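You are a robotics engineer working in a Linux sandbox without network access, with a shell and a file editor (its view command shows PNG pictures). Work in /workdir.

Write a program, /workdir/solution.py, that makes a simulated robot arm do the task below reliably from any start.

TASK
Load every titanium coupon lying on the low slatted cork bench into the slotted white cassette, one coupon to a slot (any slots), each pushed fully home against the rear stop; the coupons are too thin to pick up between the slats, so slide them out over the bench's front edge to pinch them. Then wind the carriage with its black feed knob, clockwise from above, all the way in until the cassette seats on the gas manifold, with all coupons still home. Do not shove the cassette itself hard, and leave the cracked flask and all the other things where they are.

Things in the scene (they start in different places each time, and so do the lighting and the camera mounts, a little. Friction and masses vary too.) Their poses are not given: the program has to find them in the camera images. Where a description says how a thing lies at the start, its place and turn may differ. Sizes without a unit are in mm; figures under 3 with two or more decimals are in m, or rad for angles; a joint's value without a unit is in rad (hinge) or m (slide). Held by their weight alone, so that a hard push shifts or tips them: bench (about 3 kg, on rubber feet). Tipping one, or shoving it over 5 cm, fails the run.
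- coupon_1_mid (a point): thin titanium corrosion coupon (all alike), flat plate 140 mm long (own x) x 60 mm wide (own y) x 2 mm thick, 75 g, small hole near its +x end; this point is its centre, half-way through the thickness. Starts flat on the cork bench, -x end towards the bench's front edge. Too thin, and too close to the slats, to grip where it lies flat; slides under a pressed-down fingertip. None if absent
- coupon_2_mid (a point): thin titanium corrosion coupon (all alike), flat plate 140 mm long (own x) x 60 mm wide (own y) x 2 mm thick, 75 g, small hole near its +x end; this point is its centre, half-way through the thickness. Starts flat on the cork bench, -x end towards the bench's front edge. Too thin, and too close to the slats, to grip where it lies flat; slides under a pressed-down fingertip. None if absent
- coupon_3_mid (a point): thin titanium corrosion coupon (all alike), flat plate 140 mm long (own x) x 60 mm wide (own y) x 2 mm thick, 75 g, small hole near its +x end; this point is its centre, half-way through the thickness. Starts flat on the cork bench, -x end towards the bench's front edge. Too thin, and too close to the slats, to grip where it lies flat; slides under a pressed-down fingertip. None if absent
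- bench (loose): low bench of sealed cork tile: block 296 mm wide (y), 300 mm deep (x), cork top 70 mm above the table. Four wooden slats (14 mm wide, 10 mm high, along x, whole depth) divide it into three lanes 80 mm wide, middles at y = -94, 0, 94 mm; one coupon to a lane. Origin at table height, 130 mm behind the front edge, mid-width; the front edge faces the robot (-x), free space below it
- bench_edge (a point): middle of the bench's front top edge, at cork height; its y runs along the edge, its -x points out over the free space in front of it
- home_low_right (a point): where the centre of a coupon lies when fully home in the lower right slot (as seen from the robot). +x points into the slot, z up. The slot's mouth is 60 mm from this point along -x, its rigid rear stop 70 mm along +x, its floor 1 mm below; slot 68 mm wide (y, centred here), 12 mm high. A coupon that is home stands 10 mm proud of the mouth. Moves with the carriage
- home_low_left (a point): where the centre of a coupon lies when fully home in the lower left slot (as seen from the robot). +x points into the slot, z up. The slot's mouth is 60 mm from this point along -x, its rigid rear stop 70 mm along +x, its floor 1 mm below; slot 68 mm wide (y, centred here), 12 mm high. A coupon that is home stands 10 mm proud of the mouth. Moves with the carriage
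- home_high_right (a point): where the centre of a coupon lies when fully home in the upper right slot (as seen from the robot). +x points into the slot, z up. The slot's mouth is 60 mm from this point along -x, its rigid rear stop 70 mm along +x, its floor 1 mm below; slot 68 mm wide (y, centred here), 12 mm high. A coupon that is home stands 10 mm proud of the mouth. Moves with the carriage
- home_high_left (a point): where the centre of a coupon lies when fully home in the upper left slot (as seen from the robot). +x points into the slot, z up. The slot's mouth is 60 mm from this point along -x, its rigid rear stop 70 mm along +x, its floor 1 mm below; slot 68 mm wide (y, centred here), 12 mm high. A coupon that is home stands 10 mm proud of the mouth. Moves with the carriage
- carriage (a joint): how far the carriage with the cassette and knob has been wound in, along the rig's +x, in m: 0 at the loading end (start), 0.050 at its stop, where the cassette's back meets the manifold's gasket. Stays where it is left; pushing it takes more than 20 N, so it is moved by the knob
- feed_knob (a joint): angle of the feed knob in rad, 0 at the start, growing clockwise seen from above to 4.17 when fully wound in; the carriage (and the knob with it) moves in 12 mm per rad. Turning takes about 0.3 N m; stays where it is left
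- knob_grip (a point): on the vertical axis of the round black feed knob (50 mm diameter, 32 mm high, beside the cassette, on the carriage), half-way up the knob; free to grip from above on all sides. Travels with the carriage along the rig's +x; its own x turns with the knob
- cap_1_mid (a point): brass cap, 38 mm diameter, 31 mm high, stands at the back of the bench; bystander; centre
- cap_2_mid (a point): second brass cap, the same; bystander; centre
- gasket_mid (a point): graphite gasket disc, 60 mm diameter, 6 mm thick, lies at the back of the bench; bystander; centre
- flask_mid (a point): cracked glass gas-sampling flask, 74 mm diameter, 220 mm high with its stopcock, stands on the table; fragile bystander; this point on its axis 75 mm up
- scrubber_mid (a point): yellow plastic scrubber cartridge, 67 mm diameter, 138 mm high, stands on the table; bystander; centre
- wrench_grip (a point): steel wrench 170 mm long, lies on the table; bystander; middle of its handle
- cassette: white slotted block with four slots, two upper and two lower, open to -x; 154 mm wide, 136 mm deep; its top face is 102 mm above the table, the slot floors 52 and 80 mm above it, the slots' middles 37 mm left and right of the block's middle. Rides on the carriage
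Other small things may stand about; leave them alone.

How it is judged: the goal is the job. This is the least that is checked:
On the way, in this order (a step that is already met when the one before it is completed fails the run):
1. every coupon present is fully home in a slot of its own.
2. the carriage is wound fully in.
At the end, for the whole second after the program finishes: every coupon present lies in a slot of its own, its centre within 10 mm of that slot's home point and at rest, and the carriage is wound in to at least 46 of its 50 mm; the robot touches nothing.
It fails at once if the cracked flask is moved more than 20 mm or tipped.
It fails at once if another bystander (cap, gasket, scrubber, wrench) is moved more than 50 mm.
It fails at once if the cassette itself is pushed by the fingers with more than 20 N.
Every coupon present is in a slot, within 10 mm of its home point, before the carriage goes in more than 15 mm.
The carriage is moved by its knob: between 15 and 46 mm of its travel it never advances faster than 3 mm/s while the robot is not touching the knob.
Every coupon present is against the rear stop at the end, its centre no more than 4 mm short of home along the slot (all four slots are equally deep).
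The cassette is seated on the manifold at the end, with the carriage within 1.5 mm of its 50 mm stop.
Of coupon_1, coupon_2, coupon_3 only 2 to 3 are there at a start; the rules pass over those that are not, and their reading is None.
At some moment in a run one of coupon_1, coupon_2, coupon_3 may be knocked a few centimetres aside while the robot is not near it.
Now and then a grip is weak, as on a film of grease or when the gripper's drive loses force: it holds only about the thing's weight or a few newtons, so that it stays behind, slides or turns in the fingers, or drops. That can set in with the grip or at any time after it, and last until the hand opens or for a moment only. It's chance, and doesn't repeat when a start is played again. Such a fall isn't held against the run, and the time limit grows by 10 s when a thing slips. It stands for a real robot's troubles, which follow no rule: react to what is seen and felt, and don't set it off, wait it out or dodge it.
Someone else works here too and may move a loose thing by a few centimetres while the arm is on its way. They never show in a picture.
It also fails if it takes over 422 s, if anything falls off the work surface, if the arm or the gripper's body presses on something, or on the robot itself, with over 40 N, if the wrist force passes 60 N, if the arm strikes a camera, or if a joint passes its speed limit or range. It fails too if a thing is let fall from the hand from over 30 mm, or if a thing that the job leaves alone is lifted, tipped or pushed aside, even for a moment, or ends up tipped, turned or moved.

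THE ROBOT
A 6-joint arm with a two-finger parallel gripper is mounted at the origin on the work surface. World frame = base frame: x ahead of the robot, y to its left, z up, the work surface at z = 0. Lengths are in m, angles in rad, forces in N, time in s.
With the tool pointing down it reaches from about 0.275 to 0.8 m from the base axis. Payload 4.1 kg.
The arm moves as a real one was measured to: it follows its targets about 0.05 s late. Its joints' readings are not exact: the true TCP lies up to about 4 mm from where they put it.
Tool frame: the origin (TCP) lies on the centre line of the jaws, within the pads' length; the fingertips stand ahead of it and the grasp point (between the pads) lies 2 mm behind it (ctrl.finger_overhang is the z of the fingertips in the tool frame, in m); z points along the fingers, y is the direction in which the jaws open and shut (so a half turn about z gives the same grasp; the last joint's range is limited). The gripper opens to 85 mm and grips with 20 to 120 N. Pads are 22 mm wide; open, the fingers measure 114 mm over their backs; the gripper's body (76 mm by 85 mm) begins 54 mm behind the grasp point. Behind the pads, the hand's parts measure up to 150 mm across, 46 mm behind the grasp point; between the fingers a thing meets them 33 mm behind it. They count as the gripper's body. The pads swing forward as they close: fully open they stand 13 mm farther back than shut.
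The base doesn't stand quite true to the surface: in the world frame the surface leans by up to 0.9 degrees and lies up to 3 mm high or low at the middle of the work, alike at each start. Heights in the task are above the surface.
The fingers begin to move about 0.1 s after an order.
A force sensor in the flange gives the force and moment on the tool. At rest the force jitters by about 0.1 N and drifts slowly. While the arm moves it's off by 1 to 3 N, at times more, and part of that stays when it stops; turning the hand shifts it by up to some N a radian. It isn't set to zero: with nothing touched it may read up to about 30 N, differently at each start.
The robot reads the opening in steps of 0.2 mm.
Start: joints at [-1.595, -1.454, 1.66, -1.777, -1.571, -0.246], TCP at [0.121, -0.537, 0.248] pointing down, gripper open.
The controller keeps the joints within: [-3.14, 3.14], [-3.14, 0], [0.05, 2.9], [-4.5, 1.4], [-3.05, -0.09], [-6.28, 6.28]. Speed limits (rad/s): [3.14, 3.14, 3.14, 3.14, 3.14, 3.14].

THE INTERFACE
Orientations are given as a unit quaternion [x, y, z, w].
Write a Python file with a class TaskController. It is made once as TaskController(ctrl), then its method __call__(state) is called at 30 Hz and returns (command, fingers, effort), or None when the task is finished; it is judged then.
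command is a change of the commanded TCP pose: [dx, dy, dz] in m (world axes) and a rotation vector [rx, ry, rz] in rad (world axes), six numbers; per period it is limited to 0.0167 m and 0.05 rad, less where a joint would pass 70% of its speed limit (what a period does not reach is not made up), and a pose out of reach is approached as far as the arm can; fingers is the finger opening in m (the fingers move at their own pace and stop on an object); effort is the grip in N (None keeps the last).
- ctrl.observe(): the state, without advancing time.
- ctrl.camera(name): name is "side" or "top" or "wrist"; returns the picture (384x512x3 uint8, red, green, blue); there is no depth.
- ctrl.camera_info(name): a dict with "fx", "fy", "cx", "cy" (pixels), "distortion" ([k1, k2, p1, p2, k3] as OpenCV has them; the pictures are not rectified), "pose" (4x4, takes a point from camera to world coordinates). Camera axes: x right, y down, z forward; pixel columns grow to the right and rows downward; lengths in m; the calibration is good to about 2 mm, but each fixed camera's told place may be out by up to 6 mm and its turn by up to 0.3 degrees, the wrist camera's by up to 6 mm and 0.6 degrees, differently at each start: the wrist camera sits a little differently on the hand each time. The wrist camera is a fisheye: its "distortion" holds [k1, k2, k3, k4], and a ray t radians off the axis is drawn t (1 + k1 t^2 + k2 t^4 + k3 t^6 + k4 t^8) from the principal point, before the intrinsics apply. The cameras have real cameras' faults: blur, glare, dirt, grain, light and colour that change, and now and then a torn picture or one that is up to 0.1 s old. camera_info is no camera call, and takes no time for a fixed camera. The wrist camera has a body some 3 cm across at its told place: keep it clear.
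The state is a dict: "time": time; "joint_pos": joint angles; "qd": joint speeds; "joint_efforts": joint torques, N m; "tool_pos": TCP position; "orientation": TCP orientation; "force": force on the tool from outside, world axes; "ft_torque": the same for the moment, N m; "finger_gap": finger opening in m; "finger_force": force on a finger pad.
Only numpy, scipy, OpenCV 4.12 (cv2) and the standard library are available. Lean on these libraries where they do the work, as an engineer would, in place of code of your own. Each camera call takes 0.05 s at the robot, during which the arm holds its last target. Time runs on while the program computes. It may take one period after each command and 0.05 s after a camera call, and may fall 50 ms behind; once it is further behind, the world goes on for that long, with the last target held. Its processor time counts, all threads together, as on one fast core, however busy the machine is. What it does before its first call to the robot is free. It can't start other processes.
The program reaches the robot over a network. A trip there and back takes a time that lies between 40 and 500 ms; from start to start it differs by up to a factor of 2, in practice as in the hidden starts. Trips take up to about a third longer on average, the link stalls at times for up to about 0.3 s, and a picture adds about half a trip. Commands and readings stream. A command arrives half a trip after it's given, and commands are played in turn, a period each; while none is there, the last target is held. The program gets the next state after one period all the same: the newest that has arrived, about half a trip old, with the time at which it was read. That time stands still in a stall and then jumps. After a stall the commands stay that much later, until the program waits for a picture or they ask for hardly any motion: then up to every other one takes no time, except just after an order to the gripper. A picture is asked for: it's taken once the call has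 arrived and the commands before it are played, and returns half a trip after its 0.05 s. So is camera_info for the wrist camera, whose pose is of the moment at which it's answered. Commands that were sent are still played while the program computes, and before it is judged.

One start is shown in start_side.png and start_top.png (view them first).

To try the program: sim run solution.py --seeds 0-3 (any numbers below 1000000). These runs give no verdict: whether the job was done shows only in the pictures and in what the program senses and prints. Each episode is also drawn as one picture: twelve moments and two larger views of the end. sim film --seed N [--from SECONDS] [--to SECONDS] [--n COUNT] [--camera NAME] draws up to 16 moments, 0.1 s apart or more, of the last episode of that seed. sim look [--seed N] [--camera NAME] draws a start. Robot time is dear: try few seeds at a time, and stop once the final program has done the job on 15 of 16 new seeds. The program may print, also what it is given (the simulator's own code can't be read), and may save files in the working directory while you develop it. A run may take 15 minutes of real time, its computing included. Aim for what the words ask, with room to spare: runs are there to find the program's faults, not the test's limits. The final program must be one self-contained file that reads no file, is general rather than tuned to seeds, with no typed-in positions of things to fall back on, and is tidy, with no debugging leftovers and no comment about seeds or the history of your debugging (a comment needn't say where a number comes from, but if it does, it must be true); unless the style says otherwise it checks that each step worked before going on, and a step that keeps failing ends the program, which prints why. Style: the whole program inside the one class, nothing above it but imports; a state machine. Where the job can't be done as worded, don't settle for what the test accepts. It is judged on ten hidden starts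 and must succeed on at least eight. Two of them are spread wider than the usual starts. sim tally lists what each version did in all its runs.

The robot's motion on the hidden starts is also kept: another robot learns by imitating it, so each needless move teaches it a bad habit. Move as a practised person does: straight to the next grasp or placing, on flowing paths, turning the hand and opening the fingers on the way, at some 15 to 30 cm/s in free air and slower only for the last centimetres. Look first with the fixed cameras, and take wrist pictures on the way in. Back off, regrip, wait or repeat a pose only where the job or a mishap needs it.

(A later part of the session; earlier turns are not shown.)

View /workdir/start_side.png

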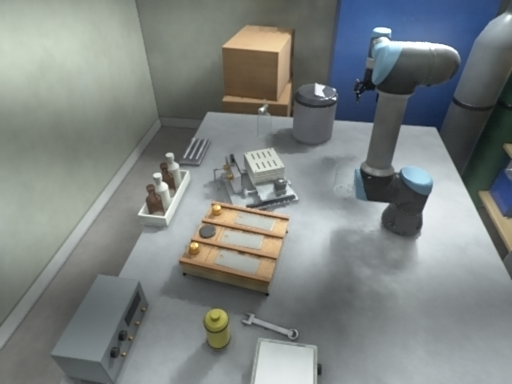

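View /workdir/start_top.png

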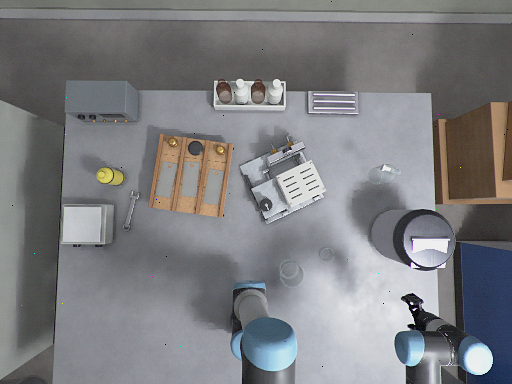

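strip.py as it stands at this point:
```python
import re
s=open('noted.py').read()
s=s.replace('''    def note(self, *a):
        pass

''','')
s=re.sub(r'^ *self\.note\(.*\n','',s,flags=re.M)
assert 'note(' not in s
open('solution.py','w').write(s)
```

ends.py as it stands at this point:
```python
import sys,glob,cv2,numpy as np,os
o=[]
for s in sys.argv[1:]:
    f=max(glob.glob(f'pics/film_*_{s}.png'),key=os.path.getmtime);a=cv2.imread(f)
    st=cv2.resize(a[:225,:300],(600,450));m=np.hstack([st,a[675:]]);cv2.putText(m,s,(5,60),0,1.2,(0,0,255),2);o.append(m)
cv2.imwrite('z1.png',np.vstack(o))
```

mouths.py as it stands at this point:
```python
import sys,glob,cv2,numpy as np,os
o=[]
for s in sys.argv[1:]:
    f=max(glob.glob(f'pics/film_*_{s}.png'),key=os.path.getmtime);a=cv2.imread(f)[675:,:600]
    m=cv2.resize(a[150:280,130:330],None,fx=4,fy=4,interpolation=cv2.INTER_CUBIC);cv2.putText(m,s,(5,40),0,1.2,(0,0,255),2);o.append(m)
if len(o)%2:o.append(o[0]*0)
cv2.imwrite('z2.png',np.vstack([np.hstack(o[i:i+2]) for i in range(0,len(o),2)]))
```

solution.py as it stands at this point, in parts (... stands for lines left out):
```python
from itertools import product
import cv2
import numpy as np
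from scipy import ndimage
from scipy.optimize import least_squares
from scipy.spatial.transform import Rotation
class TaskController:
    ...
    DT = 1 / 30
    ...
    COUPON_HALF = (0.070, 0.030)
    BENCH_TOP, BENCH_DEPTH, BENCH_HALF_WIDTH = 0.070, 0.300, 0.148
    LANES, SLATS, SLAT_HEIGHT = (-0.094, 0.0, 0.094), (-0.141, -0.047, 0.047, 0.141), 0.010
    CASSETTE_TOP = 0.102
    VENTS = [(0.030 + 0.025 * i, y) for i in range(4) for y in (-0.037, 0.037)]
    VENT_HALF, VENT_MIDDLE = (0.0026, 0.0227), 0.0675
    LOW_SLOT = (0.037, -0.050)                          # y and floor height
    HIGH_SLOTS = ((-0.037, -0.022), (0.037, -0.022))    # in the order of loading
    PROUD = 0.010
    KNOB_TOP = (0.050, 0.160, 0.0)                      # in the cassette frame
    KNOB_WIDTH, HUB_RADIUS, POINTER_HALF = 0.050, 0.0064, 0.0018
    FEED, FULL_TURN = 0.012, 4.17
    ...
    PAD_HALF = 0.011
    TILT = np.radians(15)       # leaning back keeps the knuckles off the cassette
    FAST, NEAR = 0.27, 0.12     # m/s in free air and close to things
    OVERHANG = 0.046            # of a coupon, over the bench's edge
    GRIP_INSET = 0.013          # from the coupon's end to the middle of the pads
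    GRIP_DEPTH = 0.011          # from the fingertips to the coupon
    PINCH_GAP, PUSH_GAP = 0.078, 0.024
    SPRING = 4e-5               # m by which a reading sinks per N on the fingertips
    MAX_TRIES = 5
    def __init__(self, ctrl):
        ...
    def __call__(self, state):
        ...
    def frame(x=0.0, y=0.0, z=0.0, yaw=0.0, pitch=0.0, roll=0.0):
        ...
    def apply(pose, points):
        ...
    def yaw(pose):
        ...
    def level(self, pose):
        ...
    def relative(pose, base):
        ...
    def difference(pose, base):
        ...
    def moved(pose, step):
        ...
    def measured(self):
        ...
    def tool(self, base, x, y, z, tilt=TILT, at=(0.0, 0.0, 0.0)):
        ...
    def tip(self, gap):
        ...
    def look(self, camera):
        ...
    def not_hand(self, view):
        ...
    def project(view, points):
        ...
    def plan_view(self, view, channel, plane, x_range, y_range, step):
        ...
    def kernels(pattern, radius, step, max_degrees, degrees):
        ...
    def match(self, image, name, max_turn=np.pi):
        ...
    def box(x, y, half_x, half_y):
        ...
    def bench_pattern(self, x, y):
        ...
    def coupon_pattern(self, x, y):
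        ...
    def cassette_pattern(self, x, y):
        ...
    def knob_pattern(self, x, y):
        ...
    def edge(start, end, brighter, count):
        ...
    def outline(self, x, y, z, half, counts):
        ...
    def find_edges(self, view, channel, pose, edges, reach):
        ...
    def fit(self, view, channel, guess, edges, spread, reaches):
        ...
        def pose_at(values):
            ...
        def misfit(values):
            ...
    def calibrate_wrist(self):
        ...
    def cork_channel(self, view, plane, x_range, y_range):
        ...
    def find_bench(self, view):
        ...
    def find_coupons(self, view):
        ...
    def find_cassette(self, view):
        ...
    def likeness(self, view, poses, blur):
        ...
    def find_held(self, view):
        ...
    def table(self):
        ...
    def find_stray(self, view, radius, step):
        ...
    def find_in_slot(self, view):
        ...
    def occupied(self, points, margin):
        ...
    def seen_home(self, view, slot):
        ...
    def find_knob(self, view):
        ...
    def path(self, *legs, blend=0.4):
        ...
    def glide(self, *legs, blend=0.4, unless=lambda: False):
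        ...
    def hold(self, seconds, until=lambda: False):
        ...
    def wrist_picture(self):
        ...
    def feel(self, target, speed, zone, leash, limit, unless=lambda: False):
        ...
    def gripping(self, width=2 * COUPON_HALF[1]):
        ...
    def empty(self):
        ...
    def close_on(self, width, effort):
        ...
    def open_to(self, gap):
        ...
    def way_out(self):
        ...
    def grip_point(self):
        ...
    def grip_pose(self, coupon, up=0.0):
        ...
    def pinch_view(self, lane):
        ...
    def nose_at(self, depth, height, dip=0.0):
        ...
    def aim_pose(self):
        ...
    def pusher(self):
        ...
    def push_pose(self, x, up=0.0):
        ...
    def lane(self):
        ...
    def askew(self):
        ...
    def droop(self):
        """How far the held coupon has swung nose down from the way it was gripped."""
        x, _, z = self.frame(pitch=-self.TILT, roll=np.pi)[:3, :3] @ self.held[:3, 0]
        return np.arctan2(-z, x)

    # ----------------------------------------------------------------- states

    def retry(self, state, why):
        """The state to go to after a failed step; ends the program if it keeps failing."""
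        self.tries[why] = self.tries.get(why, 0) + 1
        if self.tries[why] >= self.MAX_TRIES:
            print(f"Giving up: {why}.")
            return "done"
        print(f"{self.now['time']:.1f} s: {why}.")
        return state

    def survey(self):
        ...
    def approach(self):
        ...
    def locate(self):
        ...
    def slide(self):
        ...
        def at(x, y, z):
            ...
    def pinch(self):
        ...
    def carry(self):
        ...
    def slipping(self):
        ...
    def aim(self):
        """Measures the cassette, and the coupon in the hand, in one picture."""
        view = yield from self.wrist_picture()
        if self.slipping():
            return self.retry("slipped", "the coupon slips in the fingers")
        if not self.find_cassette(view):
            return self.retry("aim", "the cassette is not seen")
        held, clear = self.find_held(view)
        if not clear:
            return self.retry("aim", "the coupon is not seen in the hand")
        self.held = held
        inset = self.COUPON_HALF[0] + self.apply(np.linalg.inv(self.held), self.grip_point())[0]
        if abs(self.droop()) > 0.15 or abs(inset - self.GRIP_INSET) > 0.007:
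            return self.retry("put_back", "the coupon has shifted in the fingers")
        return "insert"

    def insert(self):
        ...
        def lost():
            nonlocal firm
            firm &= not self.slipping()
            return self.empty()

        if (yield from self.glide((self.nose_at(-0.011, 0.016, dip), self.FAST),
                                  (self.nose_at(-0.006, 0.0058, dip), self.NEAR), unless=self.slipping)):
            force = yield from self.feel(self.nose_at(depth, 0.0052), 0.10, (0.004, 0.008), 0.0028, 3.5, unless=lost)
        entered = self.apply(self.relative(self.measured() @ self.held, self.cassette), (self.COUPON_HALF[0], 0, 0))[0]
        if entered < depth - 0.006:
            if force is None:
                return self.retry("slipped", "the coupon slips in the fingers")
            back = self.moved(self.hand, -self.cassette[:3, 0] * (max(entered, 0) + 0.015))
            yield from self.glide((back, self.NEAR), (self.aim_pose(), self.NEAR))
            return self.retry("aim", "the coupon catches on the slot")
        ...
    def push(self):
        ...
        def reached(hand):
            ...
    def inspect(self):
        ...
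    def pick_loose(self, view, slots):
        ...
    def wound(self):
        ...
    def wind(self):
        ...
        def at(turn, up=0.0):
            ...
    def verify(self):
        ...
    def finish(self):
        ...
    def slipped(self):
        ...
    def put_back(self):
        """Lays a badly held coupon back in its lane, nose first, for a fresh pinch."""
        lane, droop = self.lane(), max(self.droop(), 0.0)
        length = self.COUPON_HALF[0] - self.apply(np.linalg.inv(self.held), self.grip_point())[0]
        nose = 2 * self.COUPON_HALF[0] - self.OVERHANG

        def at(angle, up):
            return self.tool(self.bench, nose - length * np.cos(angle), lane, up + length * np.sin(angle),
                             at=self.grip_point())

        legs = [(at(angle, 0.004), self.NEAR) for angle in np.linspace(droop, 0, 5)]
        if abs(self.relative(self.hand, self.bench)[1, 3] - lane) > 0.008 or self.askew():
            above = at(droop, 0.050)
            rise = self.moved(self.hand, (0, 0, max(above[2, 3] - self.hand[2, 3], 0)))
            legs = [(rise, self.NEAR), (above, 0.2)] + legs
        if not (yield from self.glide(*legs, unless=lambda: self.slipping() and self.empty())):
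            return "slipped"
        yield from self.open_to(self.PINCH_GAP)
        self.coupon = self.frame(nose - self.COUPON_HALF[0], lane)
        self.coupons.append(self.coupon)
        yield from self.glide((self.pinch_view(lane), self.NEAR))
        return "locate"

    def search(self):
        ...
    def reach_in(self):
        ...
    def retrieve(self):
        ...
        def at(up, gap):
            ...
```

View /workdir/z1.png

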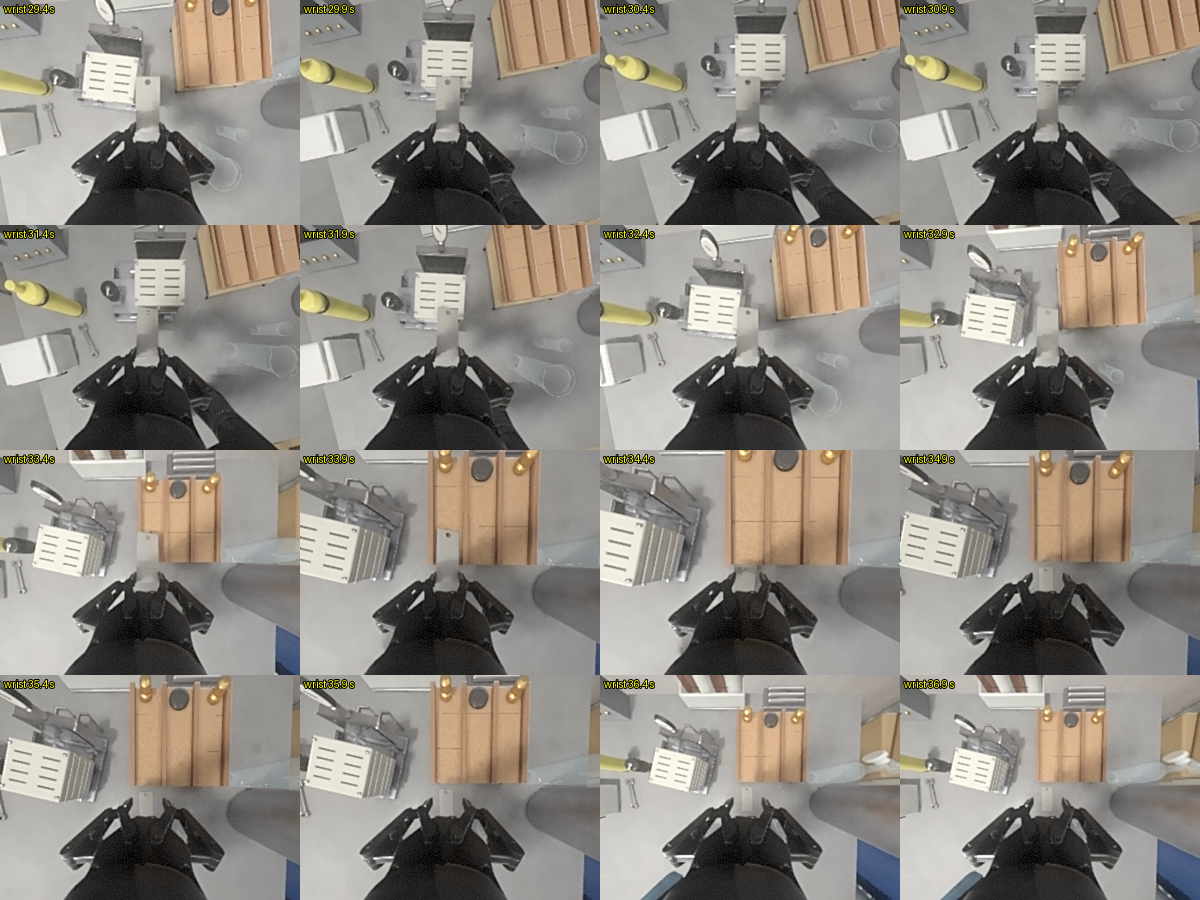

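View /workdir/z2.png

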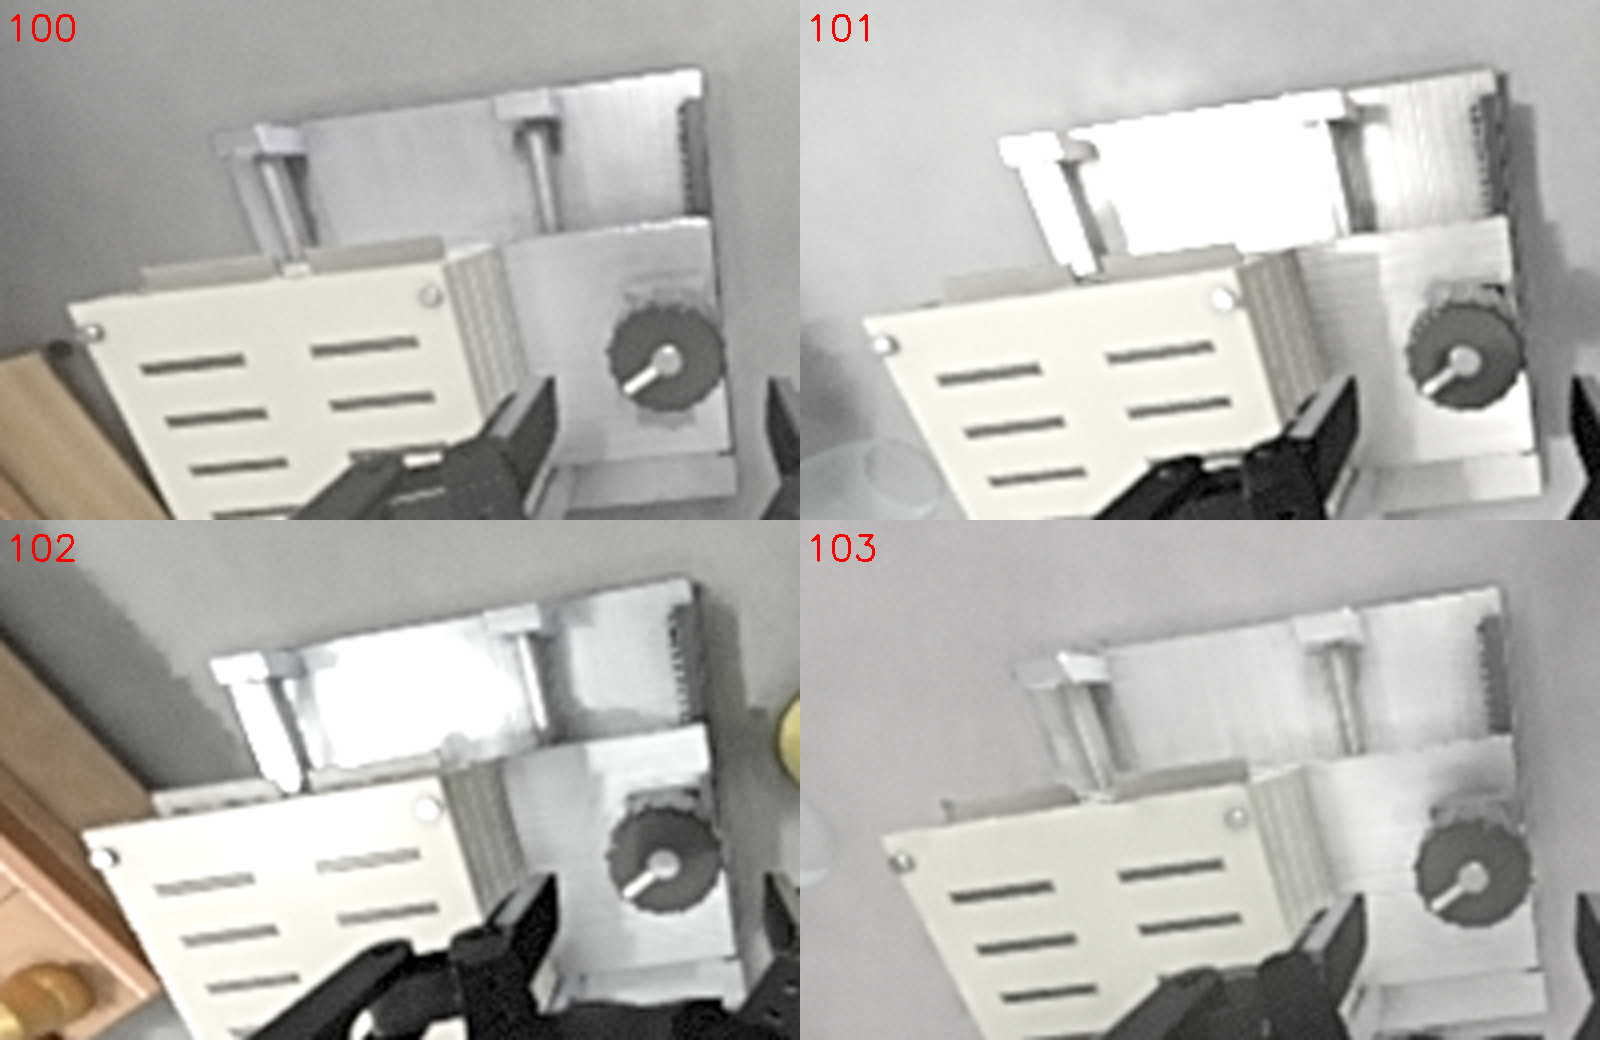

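```bash
cd /workdir && f=$(sim film --seed 100 --camera wrist --from 33.4 --to 34.5 --n 12 | awk '{print $2}'); python3 -c "
import cv2,numpy as np
a=cv2.imread('$f');print(a.shape)
T=[cv2.resize(a[225*i+40:225*i+170,300*j+90:300*j+210],None,fx=3,fy=3,interpolation=cv2.INTER_CUBIC) for i in range(a.shape[0]//225) for j in range(4)]
cv2.imwrite('z1.png',np.vstack([np.hstack(T[i:i+4]) for i in range(0,len(T),4)]))"
f=$(sim film --seed 100 --camera side --from 33.6 --to 34.5 --n 4 | awk '{print $2}'); python3 -c "
import cv2,numpy as np
a=cv2.imread('$f');print(a.shape)
T=[cv2.resize(a[450*i+120:450*i+280,600*j+240:600*j+440],None,fx=4,fy=4,interpolation=cv2.INTER_CUBIC) for i in range(2) for j in range(2)]
cv2.imwrite('z2.png',np.vstack([np.hstack(T[i:i+2]) for i in range(0,len(T),2)]))"
```

View /workdir/z1.png

View /workdir/z2.png

```text
(675, 1200, 3)
(900, 1200, 3)
```

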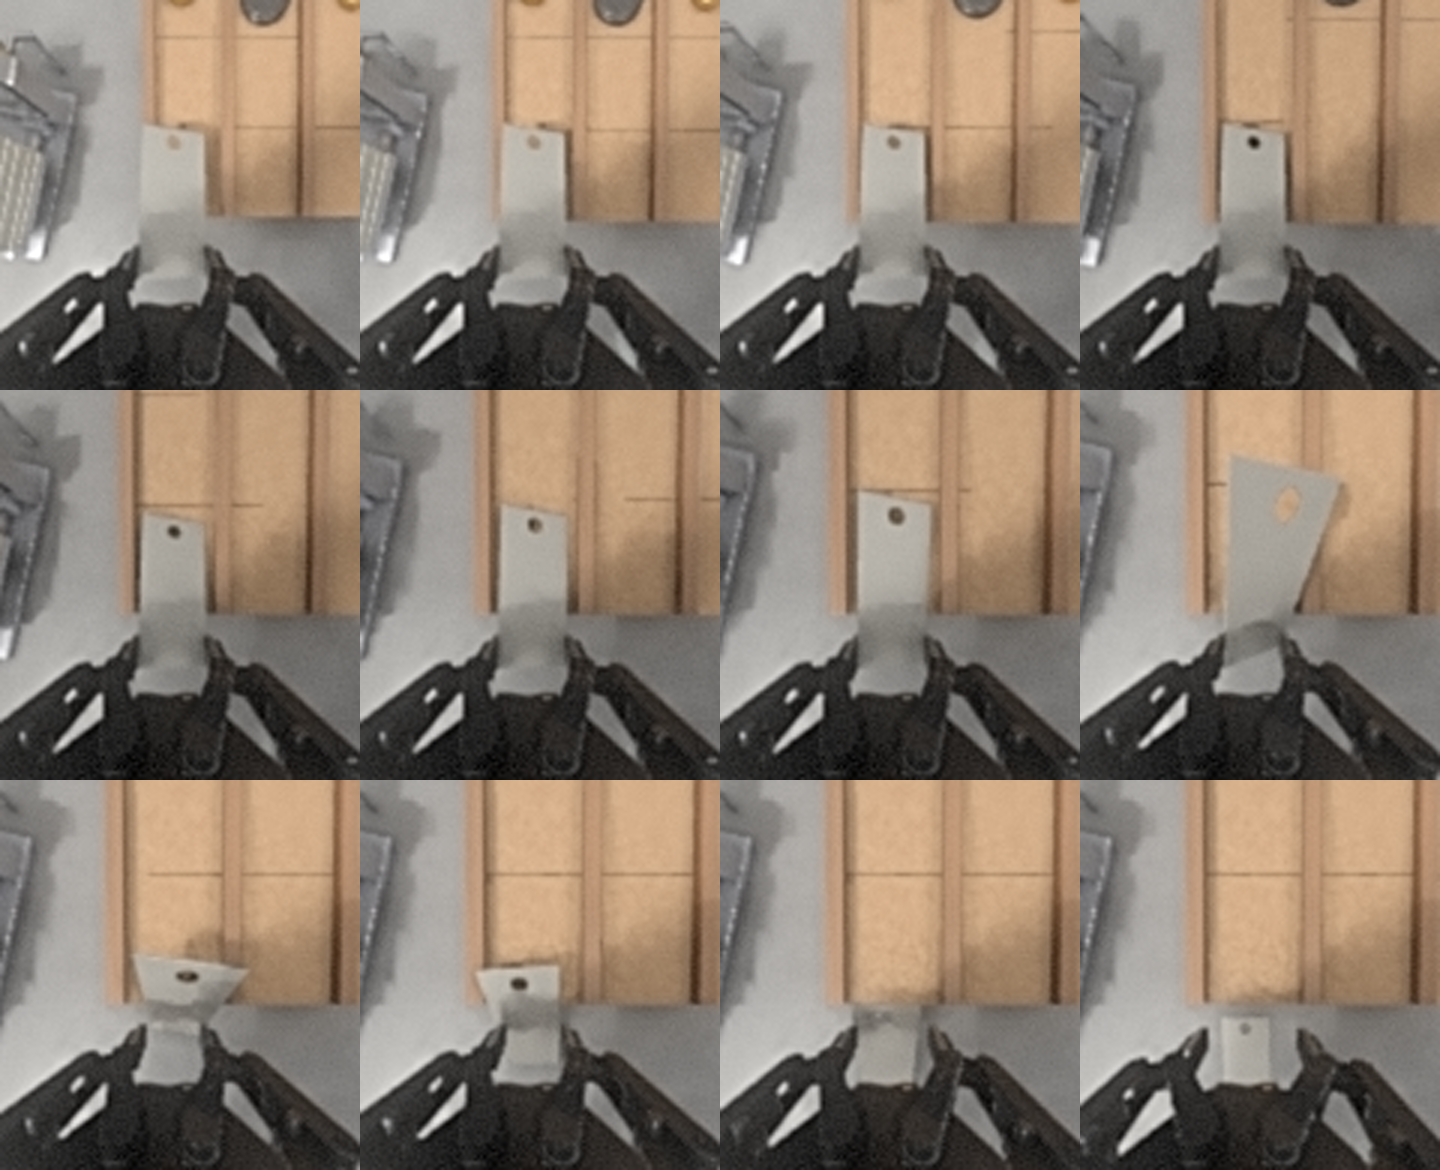

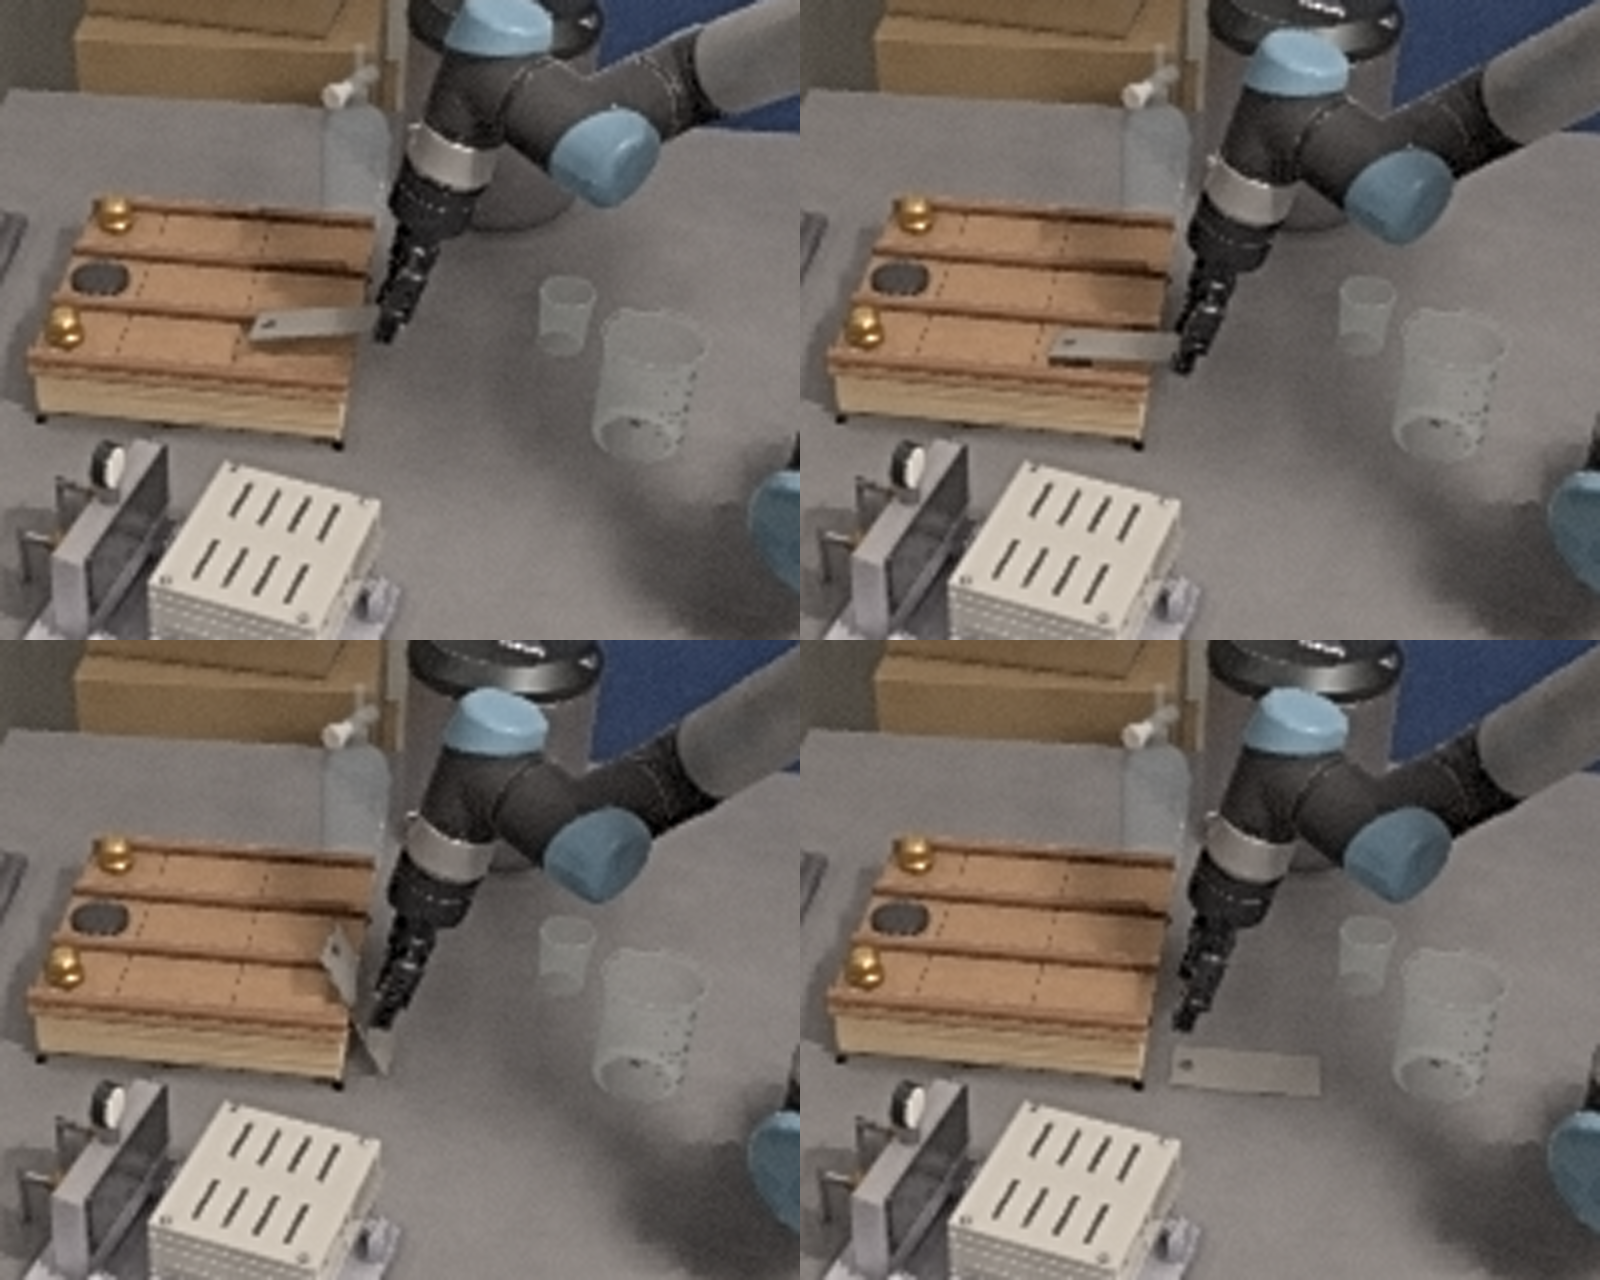

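```bash
cd /workdir && python3 - <<'E'
s=open('noted.py').read()
def r(a,b):
    global s
    assert s.count(a)==1,(s.count(a),a)
    s=s.replace(a,b)
r('''    def retry(self, state, why):
        """The state to go to after a failed step; ends the program if it keeps failing."""
''','''    def retry(self, state, why, otherwise=None):
        """The state to go to after a failed step, in turn with `otherwise` if that is given.
        Ends the program if the step keeps failing."""
''')
r('''        print(f"{self.now['time']:.1f} s: {why}.")
        return state
''','''        print(f"{self.now['time']:.1f} s: {why}.")
        return otherwise if otherwise and self.tries[why] % 2 == 0 else state
''')
r('"the coupon is not seen in the hand")','"the coupon is not seen in the hand", otherwise="put_back")')
r('"the coupon catches on the slot")','"the coupon catches on the slot", otherwise="put_back")')
r('''        legs = [(at(angle, 0.004), self.NEAR) for angle in np.linspace(droop, 0, 5)]
''','''        # Stop short of the cork: a coupon that has slid down the pads must not be levered over the edge.
        legs = [(at(angle, self.GRIP_DEPTH + 0.001), self.NEAR) for angle in np.linspace(droop, 0, 5)]
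''')
open('noted.py','w').write(s)
E
python3 strip.py; awk 'length>120' solution.py; sim run solution.py --seeds 104-107 | grep -v -e drawn -e printed; sim tally | tail -1; python3 ends.py 104 105 106 107; python3 mouths.py 104 105 106 107
```

View /workdir/z1.png

View /workdir/z2.png

```text
seed 104: ran (46.59 s, 1.33 s of it while the program computed)
  peaks (forces smoothed over 0.04 s; joint_speed as a share of its limit): {'wrist_N': 20.26, 'joint_speed': 0.41}
    Done: 2 coupons home, carriage in by 49.9 mm.
seed 105: ran (70.34 s, 1.52 s of it while the program computed)
  peaks (forces smoothed over 0.04 s; joint_speed as a share of its limit): {'wrist_N': 17.76, 'joint_speed': 0.41}; upsets: ['coupon_2 knocked at 32.8 s']
    Done: 3 coupons home, carriage in by 50.0 mm.
seed 106: ran (54.38 s, 1.33 s of it while the program computed)
  peaks (forces smoothed over 0.04 s; joint_speed as a share of its limit): {'wrist_N': 20.36, 'joint_speed': 0.41}
    Done: 2 coupons home, carriage in by 50.0 mm.
seed 107: ran (75.14 s, 1.88 s of it while the program computed)
  peaks (forces smoothed over 0.04 s; joint_speed as a share of its limit): {'wrist_N': 17.71, 'joint_speed': 0.41}
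    56.7 s: a coupon does not look home.
    61.3 s: a coupon does not look home.
    Done: 3 coupons home, carriage in by 49.9 mm.
4 run
version 18, solution.py as it stands: 4 runs, on seeds 104-107; peak wrist force 20 N, highest fall 2 mm, largest shift of a thing to be left alone 0 mm
```

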